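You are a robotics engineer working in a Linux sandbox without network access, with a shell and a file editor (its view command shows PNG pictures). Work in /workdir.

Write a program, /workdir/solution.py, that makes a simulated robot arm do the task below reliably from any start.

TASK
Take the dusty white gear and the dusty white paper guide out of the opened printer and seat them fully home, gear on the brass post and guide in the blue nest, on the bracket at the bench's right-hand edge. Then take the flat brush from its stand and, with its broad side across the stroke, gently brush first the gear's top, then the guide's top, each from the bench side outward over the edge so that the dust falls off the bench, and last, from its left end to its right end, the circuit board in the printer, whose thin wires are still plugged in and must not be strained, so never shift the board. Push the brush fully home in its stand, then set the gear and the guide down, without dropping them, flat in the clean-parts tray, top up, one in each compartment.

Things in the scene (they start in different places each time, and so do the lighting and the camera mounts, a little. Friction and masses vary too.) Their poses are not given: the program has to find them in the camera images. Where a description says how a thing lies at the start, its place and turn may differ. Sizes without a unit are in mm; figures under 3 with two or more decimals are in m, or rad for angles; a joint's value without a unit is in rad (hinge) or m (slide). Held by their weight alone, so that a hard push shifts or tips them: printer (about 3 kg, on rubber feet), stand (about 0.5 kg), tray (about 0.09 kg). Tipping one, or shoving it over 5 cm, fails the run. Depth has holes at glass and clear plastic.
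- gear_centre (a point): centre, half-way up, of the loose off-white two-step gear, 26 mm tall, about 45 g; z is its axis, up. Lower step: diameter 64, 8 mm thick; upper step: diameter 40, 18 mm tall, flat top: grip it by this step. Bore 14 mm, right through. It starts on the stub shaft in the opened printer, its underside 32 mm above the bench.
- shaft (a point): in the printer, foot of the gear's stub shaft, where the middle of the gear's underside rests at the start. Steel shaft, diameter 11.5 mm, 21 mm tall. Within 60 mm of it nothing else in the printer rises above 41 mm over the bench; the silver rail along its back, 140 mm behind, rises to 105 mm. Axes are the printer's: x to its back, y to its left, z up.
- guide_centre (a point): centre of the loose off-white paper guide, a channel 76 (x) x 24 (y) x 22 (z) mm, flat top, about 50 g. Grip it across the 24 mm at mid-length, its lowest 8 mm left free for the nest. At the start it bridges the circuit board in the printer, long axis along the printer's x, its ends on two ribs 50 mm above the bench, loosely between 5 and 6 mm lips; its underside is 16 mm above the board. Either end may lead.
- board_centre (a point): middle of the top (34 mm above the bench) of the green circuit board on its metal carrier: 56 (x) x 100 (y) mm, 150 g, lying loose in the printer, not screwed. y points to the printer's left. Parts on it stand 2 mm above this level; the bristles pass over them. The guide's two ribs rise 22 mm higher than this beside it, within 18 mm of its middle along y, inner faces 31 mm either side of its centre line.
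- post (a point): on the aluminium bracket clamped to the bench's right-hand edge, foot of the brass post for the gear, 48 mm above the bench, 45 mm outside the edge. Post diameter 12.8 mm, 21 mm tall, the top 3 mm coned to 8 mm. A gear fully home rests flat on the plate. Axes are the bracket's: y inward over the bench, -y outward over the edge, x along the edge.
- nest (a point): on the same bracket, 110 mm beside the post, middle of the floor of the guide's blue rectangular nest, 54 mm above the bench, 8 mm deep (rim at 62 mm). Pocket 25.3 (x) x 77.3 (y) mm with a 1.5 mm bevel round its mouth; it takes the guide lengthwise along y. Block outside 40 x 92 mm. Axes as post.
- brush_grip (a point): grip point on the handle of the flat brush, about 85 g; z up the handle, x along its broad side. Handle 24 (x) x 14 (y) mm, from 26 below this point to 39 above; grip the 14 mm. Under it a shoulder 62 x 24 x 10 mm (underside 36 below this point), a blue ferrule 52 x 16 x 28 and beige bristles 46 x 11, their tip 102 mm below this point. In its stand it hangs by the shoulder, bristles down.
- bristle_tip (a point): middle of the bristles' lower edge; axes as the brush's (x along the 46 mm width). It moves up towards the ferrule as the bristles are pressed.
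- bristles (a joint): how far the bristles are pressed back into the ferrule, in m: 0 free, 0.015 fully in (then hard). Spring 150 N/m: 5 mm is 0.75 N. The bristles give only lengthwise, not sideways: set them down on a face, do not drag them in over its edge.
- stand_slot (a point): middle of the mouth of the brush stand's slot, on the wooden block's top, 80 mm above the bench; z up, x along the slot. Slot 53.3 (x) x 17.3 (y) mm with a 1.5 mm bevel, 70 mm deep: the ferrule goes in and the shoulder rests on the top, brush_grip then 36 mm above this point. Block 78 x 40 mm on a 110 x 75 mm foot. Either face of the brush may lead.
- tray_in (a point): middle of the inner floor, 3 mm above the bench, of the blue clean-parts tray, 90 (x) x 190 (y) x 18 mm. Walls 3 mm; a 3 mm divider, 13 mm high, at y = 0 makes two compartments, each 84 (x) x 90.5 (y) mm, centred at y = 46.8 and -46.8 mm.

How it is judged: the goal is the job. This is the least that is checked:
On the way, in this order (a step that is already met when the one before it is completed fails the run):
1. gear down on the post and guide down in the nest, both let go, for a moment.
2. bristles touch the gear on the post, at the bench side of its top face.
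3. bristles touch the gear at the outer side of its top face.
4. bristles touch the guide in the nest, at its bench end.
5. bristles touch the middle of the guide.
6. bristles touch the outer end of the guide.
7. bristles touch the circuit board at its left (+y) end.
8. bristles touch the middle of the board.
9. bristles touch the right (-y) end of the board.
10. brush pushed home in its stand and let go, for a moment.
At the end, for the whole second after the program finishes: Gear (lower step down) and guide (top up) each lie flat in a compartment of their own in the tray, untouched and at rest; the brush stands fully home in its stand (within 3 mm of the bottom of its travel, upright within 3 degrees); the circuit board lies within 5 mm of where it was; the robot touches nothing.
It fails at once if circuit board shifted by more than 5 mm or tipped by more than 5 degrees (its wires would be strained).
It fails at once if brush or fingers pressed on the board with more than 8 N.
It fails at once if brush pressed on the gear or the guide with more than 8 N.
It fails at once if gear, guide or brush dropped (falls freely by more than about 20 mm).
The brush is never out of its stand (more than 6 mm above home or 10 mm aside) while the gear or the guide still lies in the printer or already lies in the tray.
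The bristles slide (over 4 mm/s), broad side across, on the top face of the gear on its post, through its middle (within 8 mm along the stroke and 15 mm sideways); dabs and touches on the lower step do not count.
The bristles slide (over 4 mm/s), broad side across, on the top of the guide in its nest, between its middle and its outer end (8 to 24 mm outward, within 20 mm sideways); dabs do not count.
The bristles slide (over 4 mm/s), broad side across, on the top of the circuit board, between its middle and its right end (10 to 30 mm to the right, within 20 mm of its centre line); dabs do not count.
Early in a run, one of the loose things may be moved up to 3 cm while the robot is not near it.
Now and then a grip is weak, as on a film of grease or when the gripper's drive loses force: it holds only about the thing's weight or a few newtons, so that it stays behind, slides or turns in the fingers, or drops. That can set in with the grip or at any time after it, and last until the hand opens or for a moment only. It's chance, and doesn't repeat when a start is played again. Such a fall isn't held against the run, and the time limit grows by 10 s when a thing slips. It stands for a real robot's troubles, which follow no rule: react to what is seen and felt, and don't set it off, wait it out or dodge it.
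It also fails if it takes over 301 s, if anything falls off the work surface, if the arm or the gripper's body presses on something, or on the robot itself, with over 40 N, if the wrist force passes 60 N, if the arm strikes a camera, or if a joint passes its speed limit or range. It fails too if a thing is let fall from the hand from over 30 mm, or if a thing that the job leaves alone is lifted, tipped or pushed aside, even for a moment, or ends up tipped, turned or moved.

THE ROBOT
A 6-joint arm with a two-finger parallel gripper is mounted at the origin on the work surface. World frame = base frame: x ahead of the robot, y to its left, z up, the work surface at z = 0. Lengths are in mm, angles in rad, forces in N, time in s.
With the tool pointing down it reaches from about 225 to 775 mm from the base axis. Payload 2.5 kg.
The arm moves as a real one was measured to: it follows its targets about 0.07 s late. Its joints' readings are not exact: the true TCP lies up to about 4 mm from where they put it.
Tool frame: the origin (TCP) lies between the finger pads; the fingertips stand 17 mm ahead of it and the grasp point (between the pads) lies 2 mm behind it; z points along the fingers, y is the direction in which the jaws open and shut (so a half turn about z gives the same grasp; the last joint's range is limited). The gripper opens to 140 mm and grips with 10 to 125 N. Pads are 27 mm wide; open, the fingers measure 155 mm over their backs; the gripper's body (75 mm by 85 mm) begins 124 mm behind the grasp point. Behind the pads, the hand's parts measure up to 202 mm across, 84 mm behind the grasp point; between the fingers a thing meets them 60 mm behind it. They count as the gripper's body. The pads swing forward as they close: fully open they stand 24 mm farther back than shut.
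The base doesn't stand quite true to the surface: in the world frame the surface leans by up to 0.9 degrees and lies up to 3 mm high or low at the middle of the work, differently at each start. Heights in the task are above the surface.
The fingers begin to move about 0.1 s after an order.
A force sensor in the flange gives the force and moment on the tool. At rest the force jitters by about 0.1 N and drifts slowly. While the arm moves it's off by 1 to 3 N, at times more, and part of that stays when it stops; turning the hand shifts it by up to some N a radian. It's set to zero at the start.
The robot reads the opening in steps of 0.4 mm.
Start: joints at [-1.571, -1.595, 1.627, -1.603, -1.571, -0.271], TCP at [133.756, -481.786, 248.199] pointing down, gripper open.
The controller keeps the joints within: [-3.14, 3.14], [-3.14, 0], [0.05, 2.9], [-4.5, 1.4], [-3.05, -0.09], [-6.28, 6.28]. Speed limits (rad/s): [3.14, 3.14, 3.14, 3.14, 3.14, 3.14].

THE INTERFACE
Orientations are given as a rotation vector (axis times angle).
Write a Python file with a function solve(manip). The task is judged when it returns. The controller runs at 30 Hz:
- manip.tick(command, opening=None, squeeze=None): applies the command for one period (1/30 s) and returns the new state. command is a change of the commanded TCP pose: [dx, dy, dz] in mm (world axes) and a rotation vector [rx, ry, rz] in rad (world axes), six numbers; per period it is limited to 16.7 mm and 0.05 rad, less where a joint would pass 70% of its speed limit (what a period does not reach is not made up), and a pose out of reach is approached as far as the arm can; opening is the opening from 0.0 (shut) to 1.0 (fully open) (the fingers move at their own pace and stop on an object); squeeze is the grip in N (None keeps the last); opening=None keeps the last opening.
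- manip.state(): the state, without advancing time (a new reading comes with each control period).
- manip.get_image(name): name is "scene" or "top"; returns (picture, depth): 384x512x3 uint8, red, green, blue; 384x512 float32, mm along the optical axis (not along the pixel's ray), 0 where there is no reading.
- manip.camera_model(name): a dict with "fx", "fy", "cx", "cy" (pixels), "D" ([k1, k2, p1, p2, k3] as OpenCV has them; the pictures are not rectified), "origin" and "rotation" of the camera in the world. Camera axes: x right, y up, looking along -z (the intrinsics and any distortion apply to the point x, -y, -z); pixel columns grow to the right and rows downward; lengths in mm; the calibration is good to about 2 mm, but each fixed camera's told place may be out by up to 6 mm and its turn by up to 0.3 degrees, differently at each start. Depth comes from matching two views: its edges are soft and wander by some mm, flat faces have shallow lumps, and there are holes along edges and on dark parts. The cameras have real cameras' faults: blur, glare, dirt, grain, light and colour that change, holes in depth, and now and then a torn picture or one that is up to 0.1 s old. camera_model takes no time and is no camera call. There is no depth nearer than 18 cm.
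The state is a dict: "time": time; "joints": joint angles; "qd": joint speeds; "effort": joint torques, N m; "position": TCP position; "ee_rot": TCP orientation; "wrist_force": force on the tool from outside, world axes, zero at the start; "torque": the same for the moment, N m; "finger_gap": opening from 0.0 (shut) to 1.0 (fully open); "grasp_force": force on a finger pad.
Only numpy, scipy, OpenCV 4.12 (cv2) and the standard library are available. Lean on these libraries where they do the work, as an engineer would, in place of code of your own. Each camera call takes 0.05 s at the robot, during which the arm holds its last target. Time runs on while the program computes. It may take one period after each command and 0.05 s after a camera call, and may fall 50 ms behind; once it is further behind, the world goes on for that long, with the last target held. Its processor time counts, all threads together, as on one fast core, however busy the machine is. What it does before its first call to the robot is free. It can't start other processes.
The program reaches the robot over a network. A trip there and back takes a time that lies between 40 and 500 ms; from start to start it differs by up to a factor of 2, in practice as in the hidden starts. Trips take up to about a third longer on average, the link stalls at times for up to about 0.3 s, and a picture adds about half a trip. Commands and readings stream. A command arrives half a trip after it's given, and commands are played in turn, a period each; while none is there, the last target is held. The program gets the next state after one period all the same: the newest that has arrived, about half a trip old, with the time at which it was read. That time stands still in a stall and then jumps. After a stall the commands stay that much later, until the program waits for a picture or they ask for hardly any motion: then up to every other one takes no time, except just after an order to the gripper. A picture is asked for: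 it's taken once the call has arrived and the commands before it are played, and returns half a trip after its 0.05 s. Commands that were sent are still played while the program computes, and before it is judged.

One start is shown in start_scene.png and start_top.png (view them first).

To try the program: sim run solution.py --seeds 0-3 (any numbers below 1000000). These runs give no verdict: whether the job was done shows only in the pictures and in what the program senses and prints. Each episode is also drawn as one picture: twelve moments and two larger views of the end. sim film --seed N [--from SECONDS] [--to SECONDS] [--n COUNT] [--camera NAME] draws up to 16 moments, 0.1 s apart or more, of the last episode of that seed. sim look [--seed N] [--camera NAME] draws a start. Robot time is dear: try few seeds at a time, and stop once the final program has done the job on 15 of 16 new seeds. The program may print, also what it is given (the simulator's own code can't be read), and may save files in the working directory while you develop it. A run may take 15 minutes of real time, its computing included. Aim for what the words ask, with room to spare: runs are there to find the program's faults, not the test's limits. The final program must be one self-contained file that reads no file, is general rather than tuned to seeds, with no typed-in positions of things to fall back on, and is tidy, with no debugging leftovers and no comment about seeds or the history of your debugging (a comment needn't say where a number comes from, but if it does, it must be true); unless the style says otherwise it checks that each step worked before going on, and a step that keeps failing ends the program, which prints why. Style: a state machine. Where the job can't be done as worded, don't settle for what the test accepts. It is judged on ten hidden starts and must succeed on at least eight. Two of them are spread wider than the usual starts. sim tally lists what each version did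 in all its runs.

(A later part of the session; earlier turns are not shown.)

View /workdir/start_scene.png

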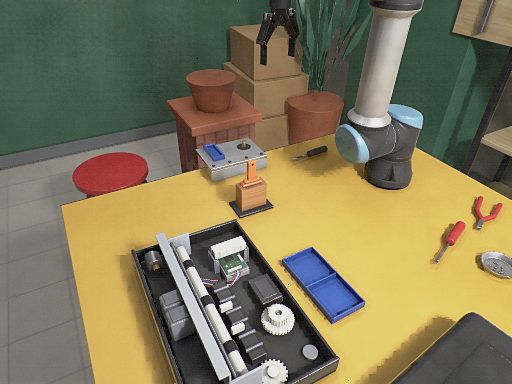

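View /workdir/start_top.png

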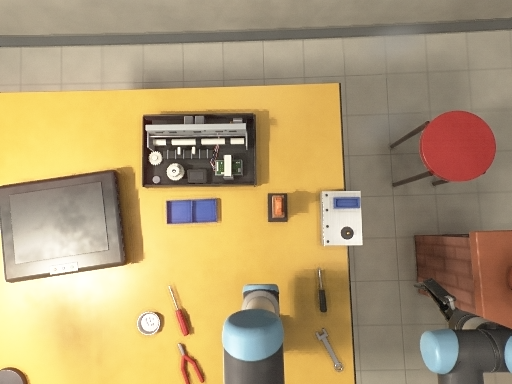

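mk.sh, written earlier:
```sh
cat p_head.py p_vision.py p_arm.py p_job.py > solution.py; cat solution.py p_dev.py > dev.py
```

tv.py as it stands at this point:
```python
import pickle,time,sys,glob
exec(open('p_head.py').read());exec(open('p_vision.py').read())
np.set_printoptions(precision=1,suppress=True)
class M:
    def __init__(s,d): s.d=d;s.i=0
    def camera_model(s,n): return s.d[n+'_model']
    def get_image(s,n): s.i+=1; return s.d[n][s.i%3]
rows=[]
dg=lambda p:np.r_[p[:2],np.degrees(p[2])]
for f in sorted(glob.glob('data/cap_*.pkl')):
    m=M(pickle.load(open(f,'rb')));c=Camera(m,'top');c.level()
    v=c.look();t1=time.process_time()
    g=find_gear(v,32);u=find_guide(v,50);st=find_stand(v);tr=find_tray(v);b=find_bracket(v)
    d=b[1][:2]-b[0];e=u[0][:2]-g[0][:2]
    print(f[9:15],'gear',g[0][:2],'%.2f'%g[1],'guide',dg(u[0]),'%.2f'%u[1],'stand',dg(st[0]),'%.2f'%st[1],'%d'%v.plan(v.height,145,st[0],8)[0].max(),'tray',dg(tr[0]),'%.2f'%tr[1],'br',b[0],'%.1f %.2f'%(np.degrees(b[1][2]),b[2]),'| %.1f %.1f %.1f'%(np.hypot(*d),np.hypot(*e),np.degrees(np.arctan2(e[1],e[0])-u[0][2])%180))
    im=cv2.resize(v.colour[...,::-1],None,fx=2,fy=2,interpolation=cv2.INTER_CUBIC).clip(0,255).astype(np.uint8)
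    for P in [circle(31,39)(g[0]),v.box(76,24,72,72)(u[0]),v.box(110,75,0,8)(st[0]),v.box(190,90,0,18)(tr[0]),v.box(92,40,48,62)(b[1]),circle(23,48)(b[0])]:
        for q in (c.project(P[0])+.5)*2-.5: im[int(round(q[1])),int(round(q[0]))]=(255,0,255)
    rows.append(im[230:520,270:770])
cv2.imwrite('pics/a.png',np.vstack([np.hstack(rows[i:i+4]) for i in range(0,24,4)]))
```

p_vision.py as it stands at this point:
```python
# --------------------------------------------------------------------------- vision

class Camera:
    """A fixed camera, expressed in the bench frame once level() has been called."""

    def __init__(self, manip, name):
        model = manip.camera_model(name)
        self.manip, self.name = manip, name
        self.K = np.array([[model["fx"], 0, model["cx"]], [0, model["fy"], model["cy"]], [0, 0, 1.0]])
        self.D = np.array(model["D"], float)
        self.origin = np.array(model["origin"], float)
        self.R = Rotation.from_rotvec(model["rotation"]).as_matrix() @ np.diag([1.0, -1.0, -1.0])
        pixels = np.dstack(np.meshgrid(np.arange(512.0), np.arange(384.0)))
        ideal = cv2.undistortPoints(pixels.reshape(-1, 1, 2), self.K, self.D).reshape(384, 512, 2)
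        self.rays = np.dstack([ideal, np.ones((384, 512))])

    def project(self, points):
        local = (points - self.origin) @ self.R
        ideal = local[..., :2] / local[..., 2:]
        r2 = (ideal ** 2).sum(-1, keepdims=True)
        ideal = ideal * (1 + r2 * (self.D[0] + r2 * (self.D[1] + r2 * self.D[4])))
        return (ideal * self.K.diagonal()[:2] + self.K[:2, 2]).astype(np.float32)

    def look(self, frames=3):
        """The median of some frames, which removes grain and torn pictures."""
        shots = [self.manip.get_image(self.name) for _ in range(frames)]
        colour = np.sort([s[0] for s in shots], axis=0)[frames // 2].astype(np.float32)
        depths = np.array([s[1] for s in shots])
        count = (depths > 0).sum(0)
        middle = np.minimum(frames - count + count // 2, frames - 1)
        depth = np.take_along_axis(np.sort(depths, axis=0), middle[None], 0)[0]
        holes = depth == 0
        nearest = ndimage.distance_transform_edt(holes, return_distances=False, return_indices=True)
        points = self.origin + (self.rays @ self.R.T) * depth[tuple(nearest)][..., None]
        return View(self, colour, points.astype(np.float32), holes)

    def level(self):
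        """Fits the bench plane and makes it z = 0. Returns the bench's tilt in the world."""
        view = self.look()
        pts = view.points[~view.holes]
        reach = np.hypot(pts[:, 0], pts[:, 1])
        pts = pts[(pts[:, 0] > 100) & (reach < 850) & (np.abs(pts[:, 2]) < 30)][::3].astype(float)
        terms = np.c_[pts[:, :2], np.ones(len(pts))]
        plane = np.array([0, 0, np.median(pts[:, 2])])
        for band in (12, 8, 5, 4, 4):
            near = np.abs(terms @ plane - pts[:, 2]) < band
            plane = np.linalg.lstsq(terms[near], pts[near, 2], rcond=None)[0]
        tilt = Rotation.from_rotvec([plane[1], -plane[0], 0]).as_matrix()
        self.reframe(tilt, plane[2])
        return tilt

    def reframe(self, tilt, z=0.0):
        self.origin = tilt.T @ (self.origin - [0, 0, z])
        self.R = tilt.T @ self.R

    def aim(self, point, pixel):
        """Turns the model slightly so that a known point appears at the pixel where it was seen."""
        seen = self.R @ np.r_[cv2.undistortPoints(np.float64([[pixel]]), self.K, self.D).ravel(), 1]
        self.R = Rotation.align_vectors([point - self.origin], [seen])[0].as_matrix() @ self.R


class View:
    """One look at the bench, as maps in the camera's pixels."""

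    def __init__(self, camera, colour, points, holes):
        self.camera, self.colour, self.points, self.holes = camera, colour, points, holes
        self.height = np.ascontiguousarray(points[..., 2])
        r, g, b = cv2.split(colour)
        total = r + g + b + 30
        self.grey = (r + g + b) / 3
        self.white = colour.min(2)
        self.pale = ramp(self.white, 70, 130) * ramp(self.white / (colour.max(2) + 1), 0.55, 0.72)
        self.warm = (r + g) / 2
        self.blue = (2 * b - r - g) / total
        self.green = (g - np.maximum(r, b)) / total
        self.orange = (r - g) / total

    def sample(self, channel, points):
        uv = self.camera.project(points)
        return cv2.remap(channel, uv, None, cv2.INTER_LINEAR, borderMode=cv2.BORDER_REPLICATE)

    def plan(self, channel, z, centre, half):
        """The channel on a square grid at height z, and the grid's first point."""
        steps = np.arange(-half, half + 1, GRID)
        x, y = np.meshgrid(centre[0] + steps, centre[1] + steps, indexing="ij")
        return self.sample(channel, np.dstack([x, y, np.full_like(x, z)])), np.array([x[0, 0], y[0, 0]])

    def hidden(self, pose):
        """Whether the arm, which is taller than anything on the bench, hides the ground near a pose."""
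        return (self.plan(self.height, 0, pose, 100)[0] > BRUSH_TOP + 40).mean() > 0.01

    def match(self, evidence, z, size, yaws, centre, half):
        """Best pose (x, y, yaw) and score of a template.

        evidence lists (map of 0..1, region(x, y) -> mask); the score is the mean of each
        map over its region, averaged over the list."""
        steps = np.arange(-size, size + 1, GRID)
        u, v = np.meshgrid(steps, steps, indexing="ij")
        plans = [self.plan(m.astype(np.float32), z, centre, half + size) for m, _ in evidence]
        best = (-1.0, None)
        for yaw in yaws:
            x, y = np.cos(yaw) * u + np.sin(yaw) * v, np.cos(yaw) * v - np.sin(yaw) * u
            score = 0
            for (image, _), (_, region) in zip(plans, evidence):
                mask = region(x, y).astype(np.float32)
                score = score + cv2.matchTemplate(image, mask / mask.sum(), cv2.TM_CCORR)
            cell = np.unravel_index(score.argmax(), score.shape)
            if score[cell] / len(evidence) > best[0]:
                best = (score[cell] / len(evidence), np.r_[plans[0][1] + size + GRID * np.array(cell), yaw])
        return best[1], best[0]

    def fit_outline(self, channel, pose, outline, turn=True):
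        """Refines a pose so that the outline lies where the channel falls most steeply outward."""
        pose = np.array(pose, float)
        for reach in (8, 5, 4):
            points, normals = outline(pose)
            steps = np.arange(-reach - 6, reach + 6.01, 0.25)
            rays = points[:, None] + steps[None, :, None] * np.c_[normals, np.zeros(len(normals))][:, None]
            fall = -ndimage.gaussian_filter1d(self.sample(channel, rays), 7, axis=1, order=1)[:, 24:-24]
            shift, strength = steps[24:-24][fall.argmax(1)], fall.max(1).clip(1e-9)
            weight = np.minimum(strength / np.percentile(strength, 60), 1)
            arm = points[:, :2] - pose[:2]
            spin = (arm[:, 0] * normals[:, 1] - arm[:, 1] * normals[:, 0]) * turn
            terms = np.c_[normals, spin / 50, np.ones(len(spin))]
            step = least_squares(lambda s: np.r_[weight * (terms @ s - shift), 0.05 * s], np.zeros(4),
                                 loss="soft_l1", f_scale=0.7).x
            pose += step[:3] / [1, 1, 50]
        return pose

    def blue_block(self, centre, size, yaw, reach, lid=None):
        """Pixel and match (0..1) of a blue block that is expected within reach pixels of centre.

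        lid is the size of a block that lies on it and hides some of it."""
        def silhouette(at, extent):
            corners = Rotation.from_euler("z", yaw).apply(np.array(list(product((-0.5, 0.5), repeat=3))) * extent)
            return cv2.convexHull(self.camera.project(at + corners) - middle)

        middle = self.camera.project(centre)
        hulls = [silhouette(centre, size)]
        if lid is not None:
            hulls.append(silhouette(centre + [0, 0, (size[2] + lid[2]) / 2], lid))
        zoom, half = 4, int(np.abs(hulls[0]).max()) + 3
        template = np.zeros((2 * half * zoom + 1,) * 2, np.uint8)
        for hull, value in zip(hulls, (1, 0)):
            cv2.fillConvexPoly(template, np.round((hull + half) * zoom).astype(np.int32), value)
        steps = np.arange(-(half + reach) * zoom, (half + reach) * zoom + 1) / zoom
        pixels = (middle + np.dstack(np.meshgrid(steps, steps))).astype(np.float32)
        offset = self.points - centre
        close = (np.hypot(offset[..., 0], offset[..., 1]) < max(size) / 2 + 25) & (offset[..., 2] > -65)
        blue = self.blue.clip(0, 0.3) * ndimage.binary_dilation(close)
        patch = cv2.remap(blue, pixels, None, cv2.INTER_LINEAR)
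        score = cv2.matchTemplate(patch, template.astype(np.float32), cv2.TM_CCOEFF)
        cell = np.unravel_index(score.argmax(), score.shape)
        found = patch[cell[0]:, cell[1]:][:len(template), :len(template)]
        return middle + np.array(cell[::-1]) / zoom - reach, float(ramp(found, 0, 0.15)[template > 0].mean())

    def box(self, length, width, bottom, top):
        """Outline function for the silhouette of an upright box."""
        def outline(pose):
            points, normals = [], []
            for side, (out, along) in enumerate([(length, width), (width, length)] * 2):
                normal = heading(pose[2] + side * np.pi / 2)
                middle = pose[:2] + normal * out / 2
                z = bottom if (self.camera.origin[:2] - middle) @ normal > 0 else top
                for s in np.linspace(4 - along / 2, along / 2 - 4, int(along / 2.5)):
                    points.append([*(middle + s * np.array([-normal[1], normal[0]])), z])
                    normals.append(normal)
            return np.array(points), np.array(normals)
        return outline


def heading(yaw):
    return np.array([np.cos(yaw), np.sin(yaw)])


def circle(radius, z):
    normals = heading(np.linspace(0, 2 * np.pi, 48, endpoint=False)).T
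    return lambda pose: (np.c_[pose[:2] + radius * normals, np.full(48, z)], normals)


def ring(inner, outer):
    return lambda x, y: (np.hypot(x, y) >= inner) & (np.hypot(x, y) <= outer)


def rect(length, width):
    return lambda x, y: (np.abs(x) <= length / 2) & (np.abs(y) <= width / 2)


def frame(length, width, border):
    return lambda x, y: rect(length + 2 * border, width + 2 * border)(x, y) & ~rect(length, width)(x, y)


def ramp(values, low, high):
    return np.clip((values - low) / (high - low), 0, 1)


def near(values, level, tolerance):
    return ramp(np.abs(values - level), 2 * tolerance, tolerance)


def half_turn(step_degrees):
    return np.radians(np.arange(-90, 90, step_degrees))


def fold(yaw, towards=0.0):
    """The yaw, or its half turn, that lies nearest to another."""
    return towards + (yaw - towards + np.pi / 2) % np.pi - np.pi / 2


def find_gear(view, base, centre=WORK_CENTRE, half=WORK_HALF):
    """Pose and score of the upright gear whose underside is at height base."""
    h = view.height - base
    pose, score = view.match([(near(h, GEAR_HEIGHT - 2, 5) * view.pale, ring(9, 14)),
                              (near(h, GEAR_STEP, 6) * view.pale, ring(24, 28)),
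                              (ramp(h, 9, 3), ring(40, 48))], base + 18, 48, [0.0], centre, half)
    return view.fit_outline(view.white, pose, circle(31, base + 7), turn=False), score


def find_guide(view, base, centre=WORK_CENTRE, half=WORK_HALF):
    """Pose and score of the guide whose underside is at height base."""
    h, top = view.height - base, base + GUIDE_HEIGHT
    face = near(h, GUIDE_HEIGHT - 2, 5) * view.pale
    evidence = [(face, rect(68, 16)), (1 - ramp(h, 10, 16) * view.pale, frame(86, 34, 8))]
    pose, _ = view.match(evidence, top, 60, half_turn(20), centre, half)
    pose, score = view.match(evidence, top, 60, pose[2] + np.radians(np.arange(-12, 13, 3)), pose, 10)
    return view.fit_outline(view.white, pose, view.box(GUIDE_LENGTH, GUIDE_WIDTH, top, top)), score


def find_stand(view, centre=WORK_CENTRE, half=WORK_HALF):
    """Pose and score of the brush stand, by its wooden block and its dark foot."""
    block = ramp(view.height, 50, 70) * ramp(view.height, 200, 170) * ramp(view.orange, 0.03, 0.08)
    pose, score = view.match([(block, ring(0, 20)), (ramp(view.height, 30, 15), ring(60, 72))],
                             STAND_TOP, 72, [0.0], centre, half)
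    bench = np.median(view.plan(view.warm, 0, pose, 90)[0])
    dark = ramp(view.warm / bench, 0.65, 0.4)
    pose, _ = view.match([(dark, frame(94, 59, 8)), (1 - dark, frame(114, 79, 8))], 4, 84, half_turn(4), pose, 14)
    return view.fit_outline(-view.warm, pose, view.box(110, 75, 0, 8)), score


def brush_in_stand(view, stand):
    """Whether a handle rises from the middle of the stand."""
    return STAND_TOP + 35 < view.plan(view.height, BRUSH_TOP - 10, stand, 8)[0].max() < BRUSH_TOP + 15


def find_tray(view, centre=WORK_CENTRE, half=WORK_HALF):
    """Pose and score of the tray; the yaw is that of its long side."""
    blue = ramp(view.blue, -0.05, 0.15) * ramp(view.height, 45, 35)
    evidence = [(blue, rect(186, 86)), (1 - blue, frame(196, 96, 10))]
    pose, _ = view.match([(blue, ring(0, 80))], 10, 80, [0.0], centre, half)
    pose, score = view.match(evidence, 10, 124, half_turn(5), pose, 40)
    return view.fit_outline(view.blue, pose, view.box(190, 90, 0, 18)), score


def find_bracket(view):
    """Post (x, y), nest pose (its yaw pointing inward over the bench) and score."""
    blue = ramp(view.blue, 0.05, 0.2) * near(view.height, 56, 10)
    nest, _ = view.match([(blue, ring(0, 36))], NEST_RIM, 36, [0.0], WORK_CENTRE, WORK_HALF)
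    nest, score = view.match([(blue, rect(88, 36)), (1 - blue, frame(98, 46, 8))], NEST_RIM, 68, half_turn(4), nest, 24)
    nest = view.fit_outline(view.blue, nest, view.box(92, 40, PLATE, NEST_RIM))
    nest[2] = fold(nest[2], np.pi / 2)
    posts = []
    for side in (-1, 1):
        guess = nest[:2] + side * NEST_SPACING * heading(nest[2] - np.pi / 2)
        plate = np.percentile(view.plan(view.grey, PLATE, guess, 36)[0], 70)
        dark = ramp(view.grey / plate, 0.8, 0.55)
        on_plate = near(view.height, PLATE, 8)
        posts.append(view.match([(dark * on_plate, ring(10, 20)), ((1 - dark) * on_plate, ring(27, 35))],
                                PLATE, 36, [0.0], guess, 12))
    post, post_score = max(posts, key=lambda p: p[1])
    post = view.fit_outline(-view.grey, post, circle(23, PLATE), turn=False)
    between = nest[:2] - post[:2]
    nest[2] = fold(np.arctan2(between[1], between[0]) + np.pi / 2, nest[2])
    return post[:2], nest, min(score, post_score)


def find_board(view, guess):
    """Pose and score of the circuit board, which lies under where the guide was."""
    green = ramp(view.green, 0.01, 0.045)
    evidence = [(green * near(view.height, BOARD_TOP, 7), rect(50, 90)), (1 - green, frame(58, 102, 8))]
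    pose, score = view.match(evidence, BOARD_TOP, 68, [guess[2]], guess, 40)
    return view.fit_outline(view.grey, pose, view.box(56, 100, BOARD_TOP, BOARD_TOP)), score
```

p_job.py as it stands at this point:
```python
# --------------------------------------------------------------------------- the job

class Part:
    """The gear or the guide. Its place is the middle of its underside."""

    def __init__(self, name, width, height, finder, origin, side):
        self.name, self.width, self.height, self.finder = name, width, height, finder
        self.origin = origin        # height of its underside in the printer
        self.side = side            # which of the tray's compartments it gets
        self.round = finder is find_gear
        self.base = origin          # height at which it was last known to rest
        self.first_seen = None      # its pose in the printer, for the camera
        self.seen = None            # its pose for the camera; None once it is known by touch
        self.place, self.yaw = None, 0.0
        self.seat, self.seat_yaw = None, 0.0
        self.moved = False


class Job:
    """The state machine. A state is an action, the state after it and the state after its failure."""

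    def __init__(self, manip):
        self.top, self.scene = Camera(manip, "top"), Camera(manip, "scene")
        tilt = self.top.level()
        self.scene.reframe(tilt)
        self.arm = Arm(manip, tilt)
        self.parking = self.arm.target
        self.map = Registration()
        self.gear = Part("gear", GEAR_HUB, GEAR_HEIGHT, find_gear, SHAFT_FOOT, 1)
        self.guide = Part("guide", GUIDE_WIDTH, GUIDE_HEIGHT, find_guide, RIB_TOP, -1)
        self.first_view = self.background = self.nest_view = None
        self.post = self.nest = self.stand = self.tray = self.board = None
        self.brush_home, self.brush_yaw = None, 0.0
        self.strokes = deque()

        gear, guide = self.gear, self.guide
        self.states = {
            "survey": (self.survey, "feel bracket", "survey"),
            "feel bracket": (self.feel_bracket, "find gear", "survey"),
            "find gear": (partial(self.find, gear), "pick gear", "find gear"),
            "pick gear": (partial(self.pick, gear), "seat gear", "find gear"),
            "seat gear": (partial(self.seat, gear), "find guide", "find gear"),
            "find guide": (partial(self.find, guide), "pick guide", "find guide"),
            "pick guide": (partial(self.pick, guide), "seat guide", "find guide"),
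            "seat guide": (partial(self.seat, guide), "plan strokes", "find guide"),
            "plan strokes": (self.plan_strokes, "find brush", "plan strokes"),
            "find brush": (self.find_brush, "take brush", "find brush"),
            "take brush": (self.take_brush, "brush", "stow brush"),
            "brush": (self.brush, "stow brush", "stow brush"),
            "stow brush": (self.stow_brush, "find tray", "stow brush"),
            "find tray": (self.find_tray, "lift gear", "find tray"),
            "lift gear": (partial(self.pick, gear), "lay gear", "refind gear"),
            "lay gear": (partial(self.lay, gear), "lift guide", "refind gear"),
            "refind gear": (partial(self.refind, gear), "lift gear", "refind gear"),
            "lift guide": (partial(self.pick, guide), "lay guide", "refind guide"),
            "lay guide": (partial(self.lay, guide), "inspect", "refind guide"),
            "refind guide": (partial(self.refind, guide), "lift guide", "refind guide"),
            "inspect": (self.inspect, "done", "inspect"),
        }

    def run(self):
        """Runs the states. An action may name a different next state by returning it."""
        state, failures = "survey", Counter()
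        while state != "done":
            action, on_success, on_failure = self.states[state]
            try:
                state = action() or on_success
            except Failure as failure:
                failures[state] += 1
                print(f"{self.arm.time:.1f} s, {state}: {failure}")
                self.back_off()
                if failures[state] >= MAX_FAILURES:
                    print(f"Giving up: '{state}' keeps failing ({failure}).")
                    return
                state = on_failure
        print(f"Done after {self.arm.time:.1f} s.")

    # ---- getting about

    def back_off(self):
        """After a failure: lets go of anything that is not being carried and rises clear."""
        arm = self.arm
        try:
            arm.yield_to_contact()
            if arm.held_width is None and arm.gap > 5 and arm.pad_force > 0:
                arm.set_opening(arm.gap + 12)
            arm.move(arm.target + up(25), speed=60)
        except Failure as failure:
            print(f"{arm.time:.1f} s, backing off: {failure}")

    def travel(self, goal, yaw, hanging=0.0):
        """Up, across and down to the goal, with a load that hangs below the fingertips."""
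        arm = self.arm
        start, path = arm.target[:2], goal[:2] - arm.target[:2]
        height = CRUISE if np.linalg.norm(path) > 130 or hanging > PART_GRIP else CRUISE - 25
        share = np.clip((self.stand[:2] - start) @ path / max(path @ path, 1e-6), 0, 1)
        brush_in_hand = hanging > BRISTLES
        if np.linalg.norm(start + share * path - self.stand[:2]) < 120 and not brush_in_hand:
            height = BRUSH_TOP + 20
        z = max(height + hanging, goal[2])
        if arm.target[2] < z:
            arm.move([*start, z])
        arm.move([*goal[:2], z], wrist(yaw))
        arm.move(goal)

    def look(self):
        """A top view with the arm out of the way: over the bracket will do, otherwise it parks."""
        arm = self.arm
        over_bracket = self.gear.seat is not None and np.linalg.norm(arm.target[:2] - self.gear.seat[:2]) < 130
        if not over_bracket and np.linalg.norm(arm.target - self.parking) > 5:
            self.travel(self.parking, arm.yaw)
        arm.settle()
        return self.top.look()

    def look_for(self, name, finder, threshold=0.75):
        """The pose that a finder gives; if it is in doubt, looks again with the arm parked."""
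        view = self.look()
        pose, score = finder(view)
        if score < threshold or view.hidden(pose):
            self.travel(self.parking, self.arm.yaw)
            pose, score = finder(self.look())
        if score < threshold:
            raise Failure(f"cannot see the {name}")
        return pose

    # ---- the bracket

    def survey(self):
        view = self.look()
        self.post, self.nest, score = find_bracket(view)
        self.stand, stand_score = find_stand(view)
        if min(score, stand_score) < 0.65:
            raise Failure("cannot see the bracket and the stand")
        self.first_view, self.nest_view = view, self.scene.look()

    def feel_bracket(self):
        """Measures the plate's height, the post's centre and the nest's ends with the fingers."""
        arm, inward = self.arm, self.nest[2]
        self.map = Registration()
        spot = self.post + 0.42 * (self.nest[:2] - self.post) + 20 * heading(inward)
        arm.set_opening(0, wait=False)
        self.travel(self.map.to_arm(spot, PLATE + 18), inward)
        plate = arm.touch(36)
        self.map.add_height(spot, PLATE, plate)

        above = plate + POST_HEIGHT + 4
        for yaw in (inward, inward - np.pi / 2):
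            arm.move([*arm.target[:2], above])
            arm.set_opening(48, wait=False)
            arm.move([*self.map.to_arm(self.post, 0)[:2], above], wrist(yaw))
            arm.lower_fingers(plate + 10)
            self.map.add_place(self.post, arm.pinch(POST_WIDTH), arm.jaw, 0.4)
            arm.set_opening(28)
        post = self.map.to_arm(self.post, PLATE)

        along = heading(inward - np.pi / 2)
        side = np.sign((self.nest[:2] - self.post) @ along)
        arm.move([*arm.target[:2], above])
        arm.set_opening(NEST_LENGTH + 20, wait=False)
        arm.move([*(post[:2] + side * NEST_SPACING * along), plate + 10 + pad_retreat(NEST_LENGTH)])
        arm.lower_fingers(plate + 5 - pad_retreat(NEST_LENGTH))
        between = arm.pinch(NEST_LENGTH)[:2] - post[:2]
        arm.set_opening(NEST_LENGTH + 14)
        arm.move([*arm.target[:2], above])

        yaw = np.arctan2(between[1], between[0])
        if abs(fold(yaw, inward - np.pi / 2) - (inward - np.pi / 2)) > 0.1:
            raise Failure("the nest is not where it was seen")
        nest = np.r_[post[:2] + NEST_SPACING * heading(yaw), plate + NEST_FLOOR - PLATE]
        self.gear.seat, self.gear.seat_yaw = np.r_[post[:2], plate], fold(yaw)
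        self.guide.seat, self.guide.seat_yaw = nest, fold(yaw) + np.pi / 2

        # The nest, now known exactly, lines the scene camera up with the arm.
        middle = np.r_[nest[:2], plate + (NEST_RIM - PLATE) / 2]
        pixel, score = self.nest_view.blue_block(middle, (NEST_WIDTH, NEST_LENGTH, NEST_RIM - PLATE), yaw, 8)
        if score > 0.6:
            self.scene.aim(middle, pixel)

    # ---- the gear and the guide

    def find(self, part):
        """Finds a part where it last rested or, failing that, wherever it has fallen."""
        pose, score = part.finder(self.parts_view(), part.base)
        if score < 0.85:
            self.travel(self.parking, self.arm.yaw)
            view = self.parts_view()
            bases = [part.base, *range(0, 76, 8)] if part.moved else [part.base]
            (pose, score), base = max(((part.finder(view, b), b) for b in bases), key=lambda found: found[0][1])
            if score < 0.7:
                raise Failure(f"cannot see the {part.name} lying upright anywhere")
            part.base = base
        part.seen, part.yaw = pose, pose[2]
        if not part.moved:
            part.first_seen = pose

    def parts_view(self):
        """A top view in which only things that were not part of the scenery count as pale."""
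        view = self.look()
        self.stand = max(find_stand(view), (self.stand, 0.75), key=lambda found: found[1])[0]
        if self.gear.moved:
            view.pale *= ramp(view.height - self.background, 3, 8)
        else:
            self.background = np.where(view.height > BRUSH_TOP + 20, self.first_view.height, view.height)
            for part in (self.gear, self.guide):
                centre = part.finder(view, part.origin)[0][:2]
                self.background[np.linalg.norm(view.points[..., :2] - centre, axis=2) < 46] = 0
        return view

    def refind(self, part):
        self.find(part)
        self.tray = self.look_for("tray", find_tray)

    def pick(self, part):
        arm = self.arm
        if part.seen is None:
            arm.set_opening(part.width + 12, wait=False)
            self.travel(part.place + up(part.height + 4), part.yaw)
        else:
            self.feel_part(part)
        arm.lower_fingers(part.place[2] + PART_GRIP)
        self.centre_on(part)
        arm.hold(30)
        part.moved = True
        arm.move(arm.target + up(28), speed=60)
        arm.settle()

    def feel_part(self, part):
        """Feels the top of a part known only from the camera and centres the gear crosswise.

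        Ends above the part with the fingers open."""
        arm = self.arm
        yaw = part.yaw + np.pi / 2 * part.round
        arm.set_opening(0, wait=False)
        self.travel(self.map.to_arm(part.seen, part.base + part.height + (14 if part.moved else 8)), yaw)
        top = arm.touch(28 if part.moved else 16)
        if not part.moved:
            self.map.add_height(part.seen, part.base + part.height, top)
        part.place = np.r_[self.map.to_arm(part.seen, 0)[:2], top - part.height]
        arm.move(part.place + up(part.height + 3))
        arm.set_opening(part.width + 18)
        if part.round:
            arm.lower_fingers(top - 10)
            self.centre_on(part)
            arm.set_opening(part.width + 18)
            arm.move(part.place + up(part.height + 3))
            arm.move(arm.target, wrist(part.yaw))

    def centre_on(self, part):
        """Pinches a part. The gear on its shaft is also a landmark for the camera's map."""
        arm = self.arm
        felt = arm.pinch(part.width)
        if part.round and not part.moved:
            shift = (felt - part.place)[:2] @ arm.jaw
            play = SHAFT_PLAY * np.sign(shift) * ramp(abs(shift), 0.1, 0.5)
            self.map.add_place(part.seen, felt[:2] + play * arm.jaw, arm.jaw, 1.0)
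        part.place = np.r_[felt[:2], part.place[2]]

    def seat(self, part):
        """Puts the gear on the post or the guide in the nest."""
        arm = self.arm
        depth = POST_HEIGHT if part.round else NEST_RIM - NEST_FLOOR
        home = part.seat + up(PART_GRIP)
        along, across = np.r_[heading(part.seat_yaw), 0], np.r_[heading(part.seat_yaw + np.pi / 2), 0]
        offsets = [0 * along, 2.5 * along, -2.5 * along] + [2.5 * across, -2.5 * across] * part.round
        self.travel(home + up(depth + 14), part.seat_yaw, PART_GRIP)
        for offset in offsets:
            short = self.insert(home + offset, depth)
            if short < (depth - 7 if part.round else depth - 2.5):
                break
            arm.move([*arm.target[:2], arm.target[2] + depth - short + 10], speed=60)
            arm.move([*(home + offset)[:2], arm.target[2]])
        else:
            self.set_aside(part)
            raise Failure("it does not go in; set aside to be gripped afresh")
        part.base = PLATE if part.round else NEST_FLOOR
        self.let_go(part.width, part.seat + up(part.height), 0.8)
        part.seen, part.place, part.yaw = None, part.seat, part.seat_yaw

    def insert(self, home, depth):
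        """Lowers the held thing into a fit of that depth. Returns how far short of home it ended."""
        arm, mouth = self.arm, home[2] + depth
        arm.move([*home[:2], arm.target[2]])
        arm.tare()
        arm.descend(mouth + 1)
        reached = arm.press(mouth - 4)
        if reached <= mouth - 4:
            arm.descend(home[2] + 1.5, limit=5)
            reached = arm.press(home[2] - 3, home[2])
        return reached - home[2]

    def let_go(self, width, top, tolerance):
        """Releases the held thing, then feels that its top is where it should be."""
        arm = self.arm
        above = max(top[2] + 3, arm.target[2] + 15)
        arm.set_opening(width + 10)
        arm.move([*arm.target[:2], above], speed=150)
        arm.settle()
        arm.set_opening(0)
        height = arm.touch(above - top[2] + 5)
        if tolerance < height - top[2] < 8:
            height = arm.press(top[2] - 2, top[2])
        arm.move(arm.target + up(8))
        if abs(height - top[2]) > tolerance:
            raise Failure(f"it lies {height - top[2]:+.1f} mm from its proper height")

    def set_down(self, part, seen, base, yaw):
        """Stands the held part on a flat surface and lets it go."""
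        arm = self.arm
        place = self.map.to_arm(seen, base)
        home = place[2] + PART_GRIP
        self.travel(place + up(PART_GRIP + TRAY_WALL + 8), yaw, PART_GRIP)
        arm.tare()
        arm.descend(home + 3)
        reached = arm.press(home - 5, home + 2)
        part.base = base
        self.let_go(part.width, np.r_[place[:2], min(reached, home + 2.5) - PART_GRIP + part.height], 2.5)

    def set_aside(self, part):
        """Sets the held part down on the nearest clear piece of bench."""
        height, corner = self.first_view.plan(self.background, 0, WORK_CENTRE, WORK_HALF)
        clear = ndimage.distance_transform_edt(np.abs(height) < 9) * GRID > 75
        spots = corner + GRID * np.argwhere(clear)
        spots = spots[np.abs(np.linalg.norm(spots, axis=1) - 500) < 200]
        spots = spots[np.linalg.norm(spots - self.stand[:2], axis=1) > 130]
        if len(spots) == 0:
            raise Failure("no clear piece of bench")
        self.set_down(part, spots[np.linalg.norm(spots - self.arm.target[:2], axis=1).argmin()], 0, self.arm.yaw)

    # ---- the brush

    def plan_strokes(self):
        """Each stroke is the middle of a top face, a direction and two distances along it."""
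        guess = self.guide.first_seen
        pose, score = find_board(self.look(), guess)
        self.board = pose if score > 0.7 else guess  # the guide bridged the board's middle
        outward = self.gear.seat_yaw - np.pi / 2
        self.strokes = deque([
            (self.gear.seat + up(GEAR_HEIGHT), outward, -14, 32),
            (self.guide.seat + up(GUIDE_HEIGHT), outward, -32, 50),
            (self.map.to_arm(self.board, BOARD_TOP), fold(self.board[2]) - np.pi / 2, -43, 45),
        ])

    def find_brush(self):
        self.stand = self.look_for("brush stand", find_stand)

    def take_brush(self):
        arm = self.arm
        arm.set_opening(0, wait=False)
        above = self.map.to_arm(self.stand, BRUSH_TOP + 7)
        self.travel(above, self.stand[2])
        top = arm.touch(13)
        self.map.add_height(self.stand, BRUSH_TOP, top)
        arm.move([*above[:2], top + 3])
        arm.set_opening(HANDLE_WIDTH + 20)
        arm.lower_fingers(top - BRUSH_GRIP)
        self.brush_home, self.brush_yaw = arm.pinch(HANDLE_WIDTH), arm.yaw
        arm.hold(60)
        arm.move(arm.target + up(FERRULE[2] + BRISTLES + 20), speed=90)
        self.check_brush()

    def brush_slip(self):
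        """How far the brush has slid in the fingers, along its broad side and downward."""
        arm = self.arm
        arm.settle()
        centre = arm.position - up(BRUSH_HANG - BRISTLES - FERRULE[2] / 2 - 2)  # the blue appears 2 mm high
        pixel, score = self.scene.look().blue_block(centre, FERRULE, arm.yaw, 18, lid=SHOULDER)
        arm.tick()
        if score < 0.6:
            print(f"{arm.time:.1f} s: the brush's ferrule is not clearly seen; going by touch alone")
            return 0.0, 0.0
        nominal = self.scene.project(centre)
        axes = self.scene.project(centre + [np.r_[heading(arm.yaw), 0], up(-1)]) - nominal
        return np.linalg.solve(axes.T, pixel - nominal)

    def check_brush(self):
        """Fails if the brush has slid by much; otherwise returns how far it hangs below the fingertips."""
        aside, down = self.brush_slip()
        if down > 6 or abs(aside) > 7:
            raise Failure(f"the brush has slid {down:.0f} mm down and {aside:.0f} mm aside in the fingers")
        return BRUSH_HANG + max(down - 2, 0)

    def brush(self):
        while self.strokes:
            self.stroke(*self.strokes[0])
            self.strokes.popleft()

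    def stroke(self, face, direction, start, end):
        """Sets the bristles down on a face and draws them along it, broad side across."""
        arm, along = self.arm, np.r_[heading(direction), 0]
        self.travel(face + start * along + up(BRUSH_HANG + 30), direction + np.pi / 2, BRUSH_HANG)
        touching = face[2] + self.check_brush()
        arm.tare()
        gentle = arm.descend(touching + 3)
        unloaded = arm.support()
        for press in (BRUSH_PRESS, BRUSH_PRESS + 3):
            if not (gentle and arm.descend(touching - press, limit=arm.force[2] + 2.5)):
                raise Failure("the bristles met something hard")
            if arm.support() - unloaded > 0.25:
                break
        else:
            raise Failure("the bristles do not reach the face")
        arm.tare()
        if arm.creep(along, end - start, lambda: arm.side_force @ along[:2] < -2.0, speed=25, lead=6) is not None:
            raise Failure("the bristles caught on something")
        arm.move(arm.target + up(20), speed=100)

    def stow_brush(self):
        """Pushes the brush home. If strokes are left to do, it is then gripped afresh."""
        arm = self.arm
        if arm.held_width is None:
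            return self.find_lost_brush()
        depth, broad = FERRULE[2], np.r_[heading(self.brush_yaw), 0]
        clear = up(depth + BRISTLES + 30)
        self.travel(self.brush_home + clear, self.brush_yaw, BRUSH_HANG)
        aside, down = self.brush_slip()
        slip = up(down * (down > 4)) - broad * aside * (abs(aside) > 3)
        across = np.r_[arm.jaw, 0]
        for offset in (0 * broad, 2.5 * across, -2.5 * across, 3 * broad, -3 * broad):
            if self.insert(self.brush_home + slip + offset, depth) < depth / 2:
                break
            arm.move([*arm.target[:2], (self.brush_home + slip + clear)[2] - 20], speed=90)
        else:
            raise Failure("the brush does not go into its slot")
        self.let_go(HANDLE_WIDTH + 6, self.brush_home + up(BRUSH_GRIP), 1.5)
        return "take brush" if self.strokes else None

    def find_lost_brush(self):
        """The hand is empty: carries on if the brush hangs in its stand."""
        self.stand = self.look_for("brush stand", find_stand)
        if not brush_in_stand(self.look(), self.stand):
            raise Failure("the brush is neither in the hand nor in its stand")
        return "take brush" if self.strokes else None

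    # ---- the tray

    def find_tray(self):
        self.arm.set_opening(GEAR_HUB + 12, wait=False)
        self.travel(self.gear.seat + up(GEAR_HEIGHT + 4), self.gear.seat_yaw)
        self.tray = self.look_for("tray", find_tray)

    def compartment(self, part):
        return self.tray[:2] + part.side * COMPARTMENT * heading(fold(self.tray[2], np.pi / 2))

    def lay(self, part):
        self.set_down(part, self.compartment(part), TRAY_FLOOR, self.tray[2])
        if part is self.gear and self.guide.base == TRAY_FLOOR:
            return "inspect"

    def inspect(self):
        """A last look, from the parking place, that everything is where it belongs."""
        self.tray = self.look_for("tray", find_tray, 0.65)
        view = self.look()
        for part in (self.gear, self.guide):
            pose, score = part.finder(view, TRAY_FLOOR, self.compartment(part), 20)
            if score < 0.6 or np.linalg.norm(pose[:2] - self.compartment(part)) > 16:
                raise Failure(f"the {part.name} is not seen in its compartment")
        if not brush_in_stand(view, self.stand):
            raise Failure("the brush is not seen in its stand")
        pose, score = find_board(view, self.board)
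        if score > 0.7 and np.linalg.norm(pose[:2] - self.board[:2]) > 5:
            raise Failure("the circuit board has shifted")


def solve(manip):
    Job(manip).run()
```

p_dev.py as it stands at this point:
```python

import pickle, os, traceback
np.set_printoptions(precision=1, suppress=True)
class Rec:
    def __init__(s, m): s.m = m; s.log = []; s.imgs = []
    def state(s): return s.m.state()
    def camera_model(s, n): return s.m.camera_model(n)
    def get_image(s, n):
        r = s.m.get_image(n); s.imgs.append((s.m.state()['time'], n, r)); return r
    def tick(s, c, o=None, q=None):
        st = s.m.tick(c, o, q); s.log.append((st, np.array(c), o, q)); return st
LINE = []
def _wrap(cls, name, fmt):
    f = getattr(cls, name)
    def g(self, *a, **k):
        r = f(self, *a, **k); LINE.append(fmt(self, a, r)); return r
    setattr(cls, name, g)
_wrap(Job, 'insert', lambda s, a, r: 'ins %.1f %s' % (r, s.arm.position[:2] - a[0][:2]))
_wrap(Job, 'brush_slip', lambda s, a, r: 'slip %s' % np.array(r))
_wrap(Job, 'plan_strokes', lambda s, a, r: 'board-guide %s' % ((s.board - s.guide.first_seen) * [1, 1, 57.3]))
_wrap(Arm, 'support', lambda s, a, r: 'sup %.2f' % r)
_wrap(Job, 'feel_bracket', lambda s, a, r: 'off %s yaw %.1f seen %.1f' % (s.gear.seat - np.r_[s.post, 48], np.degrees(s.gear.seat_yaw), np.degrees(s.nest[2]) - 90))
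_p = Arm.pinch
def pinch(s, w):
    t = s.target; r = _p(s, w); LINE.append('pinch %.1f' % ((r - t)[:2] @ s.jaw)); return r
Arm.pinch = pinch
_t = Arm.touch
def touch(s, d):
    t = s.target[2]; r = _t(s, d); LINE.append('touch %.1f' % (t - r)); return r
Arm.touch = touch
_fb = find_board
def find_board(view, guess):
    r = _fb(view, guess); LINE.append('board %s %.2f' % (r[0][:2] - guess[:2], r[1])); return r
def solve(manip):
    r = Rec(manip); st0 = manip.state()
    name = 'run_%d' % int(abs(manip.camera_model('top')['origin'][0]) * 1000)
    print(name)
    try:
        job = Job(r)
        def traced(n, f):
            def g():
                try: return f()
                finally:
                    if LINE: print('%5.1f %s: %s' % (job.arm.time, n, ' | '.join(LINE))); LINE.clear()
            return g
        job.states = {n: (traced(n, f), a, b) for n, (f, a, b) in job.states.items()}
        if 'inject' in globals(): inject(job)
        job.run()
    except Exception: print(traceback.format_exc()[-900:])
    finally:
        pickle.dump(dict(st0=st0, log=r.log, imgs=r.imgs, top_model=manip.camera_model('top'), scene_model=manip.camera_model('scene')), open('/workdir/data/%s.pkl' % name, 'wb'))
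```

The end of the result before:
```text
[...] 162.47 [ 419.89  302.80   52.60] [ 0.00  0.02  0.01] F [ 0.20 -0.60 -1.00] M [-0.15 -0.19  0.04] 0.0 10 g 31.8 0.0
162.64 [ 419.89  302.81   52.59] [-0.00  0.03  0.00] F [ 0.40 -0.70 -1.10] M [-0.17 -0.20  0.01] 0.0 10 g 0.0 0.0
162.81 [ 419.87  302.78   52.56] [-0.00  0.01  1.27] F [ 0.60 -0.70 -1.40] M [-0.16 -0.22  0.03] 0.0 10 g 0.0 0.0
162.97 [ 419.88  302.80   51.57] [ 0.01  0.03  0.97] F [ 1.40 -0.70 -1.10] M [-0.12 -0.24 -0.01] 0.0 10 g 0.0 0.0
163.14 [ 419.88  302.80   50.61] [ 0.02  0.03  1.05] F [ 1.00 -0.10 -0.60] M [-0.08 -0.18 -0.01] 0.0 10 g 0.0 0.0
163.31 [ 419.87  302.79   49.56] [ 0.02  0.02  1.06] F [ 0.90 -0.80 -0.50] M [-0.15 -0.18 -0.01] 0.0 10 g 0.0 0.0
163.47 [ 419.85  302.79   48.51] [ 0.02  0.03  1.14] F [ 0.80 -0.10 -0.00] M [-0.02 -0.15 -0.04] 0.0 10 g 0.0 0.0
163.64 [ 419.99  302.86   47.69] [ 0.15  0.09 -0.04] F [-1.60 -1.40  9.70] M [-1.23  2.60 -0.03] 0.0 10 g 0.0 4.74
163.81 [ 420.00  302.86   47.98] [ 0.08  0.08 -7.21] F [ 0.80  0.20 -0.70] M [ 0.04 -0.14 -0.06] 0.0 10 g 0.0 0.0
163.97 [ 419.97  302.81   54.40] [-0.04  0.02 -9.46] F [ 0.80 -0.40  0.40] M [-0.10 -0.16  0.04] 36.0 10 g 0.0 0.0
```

```bash
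cd /workdir; python3 - <<'E'
s=open('p_vision.py').read()
s=s.replace('''    evidence = [(blue, rect(186, 86)), (1 - blue, frame(196, 96, 10))]
    pose, _ = view.match([(blue, ring(0, 80))], 10, 80, [0.0], centre, half)
''','''    filled = np.maximum(blue, ramp(view.height, 6, 12))
    evidence = [(blue, frame(170, 70, 8)), (filled, rect(170, 70)), (1 - blue, frame(196, 96, 10))]
    pose, _ = view.match([(blue, ring(0, 100))], 10, 100, [0.0], centre, half)
''').replace("half_turn(5), pose, 40)","half_turn(5), pose, 50)")
open('p_vision.py','w').write(s)

s=open('p_job.py').read()
s=s.replace('''        self.centre_on(part)
        arm.hold(30)
''','''        self.centre_on(part)
        arm.hold(part.width, 30)
''').replace("arm.hold(60)","arm.hold(HANDLE_WIDTH, 60)")
s=s.replace('''        above = max(top[2] + 3, arm.target[2] + 15)
''','''        above = max(top[2] + 3 + tolerance, arm.target[2] + 15)
''').replace('''        arm.set_opening(0)
        height = arm.touch(above - top[2] + 5)
        if tolerance < height - top[2] < 8:
''','''        arm.set_opening(0)
        if arm.gap > 3:
            raise Failure("it stands far too high")
        height = arm.touch(above - top[2] + 6)
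        if height - top[2] > tolerance:
''').replace("def let_go(self, width, top, tolerance)","def let_go(self, width, top, tolerance)")
s=s.replace("top[2]","top").replace("part.seat + up(part.height), 0.8","part.seat[2] + part.height, 0.8").replace("self.brush_home + up(BRUSH_GRIP), 1.5","self.brush_home[2] + BRUSH_GRIP, 1.5")
s=s.replace('''        reached = arm.press(home - 5, home + 2)
        part.base = base
        self.let_go(part.width, np.r_[place[:2], min(reached, home + 2.5) - PART_GRIP + part.height], 2.5)
''','''        arm.press(home - 5, home + 3)
        part.base = base
        self.let_go(part.width, place[2] + part.height, 4)
''')
a=s.index("        self.check_brush()\n\n    def brush_slip");b=s.index("    def brush(self)")
s=s[:a]+'''        self.fresh_aside = self.brush_slip()[0]
        self.check_brush()

    def brush_slip(self):
        """How far the brush has slid in the fingers, along its broad side and downward."""
        arm = self.arm
        arm.settle()
        centre = arm.position - up(BRUSH_HANG - BRISTLES - FERRULE[2] / 2 - 2)  # the blue appears 2 mm high
        pixel, score = self.scene.look().blue_block(centre, FERRULE, arm.yaw, 18, lid=SHOULDER)
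        arm.tick()
        if score < 0.6:
            print(f"{arm.time:.1f} s: the brush's ferrule is not clearly seen; going by touch alone")
            return 0.0, 0.0
        nominal = self.scene.project(centre)
        axes = self.scene.project(centre + [np.r_[heading(arm.yaw), 0], up(-1)]) - nominal
        # Seen edge-on, a slide aside looks like a slide down; the second is the likelier.
        damping = np.diag([0.25 * np.linalg.norm(axes[1]), 0]) ** 2
        return np.linalg.solve(axes @ axes.T + damping, axes @ (pixel - nominal))

    def brush_length(self):
        """How far the brush hangs below the fingertips. Fails if it has slid by much."""
        aside, down = self.brush_slip()
        if down > 6.5 or abs(aside) > 8:
            raise Failure(f"the brush has slid {down:.0f} mm down and {aside:.0f} mm aside in the fingers")
        return BRUSH_HANG + max(down - 2, 0)

'''+s[b:]
s=s.replace('''        self.fresh_aside = self.brush_slip()[0]
        self.check_brush()
''','''        self.brush_length()
''').replace("self.check_brush()","self.brush_length()")
s=s.replace('''        slip = up(down * (down > 4)) - broad * aside * (abs(aside) > 3)
        across = np.r_[arm.jaw, 0]
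        for offset in (0 * broad, 2.5 * across, -2.5 * across, 3 * broad, -3 * broad):
            if self.insert(self.brush_home + slip + offset, depth) < depth / 2:
                break
            arm.move([*arm.target[:2], (self.brush_home + slip + clear)[2] - 20], speed=90)
''','''        home, across = self.brush_home + up(down * (down > 4)), np.r_[arm.jaw, 0]
        back = -np.sign(aside or 1) * broad
        for offset in (0 * back, max(abs(aside), 2.5) * back, 2.5 * across, -2.5 * across, -2.5 * back, 7 * back):
            if self.insert(home + offset, depth) < depth / 2:
                break
            arm.move([*arm.target[:2], home[2] + depth + BRISTLES + 6], speed=90)
''')
open('p_job.py','w').write(s)

s=open('p_arm.py').read()
a=s.index("    def hold(")
s=s[:a]+'''    def hold(self, width, squeeze):
        """Grips the pinched thing firmly, afresh if the grip feels weak, and watches for its loss."""
        for _ in range(3):
            self.opening, self.squeeze = 0, squeeze
            self.wait(0.4)
            if self.pad_force > squeeze / 2:
                self.held_width = self.gap
                return
            print(f"{self.time:.1f} s: the grip feels weak, gripping again")
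            self.set_opening(width + 12)
            self.pinch(width)
        raise Failure("the grip stays weak")


'''
open('p_arm.py','w').write(s)
s=open('p_dev.py').read()
s=s.replace("s.imgs.append((s.m.state()['time'], n, r))","s.imgs.append((s.m.state()['time'], n, (r[0], r[1].astype(np.uint16))))").replace("imgs=r.imgs,","imgs=r.imgs[-54:],")
open('p_dev.py','w').write(s)
E
rm data/run_339277.pkl data/run_361457.pkl; grep -n "top\b" p_job.py | head -40; sh mk.sh; time sim run dev.py --seeds 4,8,9,10
```

```text
23:        self.top, self.scene = Camera(manip, "top"), Camera(manip, "scene")
24:        tilt = self.top.level()
107:        """A top view with the arm out of the way: over the bracket will do, otherwise it parks."""
113:        return self.top.look()
197:        """A top view in which only things that were not part of the scenery count as pale."""
228:        """Feels the top of a part known only from the camera and centres the gear crosswise.
235:        top = arm.touch(28 if part.moved else 16)
237:            self.map.add_height(part.seen, part.base + part.height, top)
238:        part.place = np.r_[self.map.to_arm(part.seen, 0)[:2], top - part.height]
242:            arm.lower_fingers(top - 10)
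291:    def let_go(self, width, top, tolerance):
292:        """Releases the held thing, then feels that its top is where it should be."""
294:        above = max(top + 3 + tolerance, arm.target[2] + 15)
301:        height = arm.touch(above - top + 6)
302:        if height - top > tolerance:
303:            height = arm.press(top - 2, top)
305:        if abs(height - top) > tolerance:
306:            raise Failure(f"it lies {height - top:+.1f} mm from its proper height")
334:        """Each stroke is the middle of a top face, a direction and two distances along it."""
353:        top = arm.touch(13)
354:        self.map.add_height(self.stand, BRUSH_TOP, top)
355:        arm.move([*above[:2], top + 3])
357:        arm.lower_fingers(top - BRUSH_GRIP)
seed 4: ran (173.16 s, 4.22 s of it while the program computed)
  peaks (forces smoothed over 0.04 s; joint_speed as a share of its limit): {'wrist_N': 19.06, 'joint_speed': 0.51}
  printed:
    run_363293
     24.0 feel bracket: touch 12.0 | pinch 4.1 | pinch -1.6 | pinch 3.5 | off [ 4.1 -1.7  6. ] yaw 0.6 seen -1.2
     40.5 pick gear: touch 7.2 | pinch 0.1 | pinch 0.0
     50.2 seat gear: ins 0.1 [ 0.3 -0.2] | touch 3.9
     60.2 pick guide: touch 7.8 | pinch -0.0
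     68.0 seat guide: ins 0.1 [ 0.3 -0.3] | touch 3.8
     68.2 plan strokes: board [-1.2 -0.2] 0.89 | board-guide [-1.2 -0.2 -0.8]
     85.0 take brush: touch 7.7 | pinch 0.0 | slip [-5.2 -2.1]
    118.9 brush: slip [ 0.6 -1.8] | sup -0.32 | sup 0.74 | slip [-0.9 -1.3] | sup -0.57 | sup 0.45 | slip [-2.  -1.6] | sup -0.86 | sup 0.29
    133.2 stow brush: slip [-6.3 -1.4] | ins -0.0 [0.3 0.1] | touch 4.5
    143.6 lift gear: pinch -0.1
    152.2 lay gear: touch 6.8
    158.8 lift guide: pinch 0.0
    166.4 lay guide: touch 6.8
    170.0 inspect: board [0. 0.] 0.89
    Done after 170.0 s.
seed 8: ran (181.49 s, 4.0 s of it while the program computed)
  peaks (forces smoothed over 0.04 s; joint_speed as a share of its limit): {'wrist_N': 18.33, 'joint_speed': 0.51}
  printed:
    run_389622
     23.9 feel bracket: touch 17.7 | pinch -1.2 | pinch 2.6 | pinch -1.1 | off [-1.3  2.5  0.3] yaw 0.8 seen 1.3
     41.6 pick gear: touch 7.8 | pinch 0.1 | pinch -1.2
     53.0 seat gear: ins 0.3 [ 0.1 -0.3] | touch 3.8
     64.5 pick guide: touch 8.0 | pinch 0.0
     73.5 seat guide: ins -0.0 [ 0.2 -0.3] | touch 4.0
     73.7 plan strokes: board [ 0.7 -0.9] 0.92 | board-guide [ 0.7 -0.9  1.7]
     87.2 take brush: touch 7.1 | pinch -0.0 | slip [0.  0.8]
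    119.8 brush: slip [0. 0.] | sup -0.25 | sup 0.80 | slip [ 0.8 -0.2] | sup -0.50 | sup 0.17 | slip [1.9 1.1] | sup -0.20 | sup 0.62
    133.3 stow brush: slip [0.  0.8] | ins 0.0 [ 0.1 -0.1] | touch 4.6
    140.4 s: the grip feels weak, gripping again
    142.7 s: the grip feels weak, gripping again
    146.1 lift gear: pinch -0.0 | pinch -0.1 | pinch -0.1
    156.0 lay gear: touch 7.1
    164.4 lift guide: pinch 0.0
    173.6 lay guide: touch 7.0
    178.5 inspect: board [-0.   0.1] 0.91
    Done after 178.5 s.
seed 9: ran (168.38 s, 4.43 s of it while the program computed)
  peaks (forces smoothed over 0.04 s; joint_speed as a share of its limit): {'wrist_N': 14.98, 'joint_speed': 0.57}
  printed:
    run_374191
     23.2 feel bracket: touch 16.7 | pinch -7.6 | pinch -3.6 | pinch -0.2 | off [-7.4 -3.8  1.3] yaw 1.4 seen 1.5
     39.7 pick gear: touch 7.7 | pinch 0.1 | pinch -0.3
     49.5 seat gear: ins 0.2 [ 0.3 -0.3] | touch 3.7
     60.0 pick guide: touch 8.0 | pinch -0.0
     68.2 seat guide: ins -0.1 [ 0.4 -0.3] | touch 3.9
     68.3 plan strokes: board [-0.9  0.4] 0.87 | board-guide [-0.9  0.4  2.2]
     83.0 take brush: touch 6.7 | pinch 0.0 | slip [-3.1 -1.5]
    115.9 brush: slip [ 0.8 -0.2] | sup -0.43 | sup 0.69 | slip [ 1.5 -0.4] | sup -0.67 | sup 0.43 | slip [-2.3  0.3] | sup 0.01 | sup 0.79
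    129.2 stow brush: slip [-2.3 -1.8] | ins 0.0 [0.3 0.1] | touch 4.6
    139.2 lift gear: pinch -0.0
    146.9 lay gear: touch 7.0
    153.8 lift guide: pinch 0.0
    161.2 lay guide: touch 7.0
    165.2 inspect: board [-0.1  0.1] 0.85
    Done after 165.2 s.
seed 10: ran (167.86 s, 3.95 s of it while the program computed)
  peaks (forces smoothed over 0.04 s; joint_speed as a share of its limit): {'wrist_N': 16.96, 'joint_speed': 0.52}
  printed:
    run_400843
     23.7 feel bracket: touch 11.9 | pinch -0.7 | pinch -0.5 | pinch -3.1 | off [-0.7 -0.6  6.1] yaw 2.6 seen 4.2
     41.1 pick gear: touch 9.1 | pinch 0.1 | pinch -0.0
     51.1 seat gear: ins 0.2 [ 0.1 -0.2] | touch 3.8
     61.4 pick guide: touch 7.8 | pinch -0.0
     69.1 seat guide: ins 0.1 [ 0.3 -0.3] | touch 3.8
     69.2 plan strokes: board [-1.2 -1.2] 0.90 | board-guide [-1.2 -1.2  0.5]
     84.1 take brush: touch 7.5 | pinch -0.0 | slip [-4.8  2.7]
    116.8 brush: slip [-0.8  0.2] | sup -0.50 | sup 0.68 | slip [-0.8  0.2] | sup -0.52 | sup 0.65 | slip [-1.2  1.1] | sup -0.61 | sup 0.12
    129.0 stow brush: slip [-4.7  2.6] | ins -0.0 [0.3 0.1] | touch 4.5
    138.9 lift gear: pinch -0.1
    147.7 lay gear: touch 6.9
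    154.3 lift guide: pinch 0.0
    161.5 lay guide: touch 6.9
    164.9 inspect: board [0. 0.] 0.90
    Done after 164.9 s.
seed 4 drawn, picture: /workdir/pics/film_43_4.png
seed 8 drawn, picture: /workdir/pics/film_43_8.png
seed 9 drawn, picture: /workdir/pics/film_43_9.png
seed 10 drawn, picture: /workdir/pics/film_43_10.png
4 run

real	5m16.087s
user	0m0.041s
sys	0m0.004s
```

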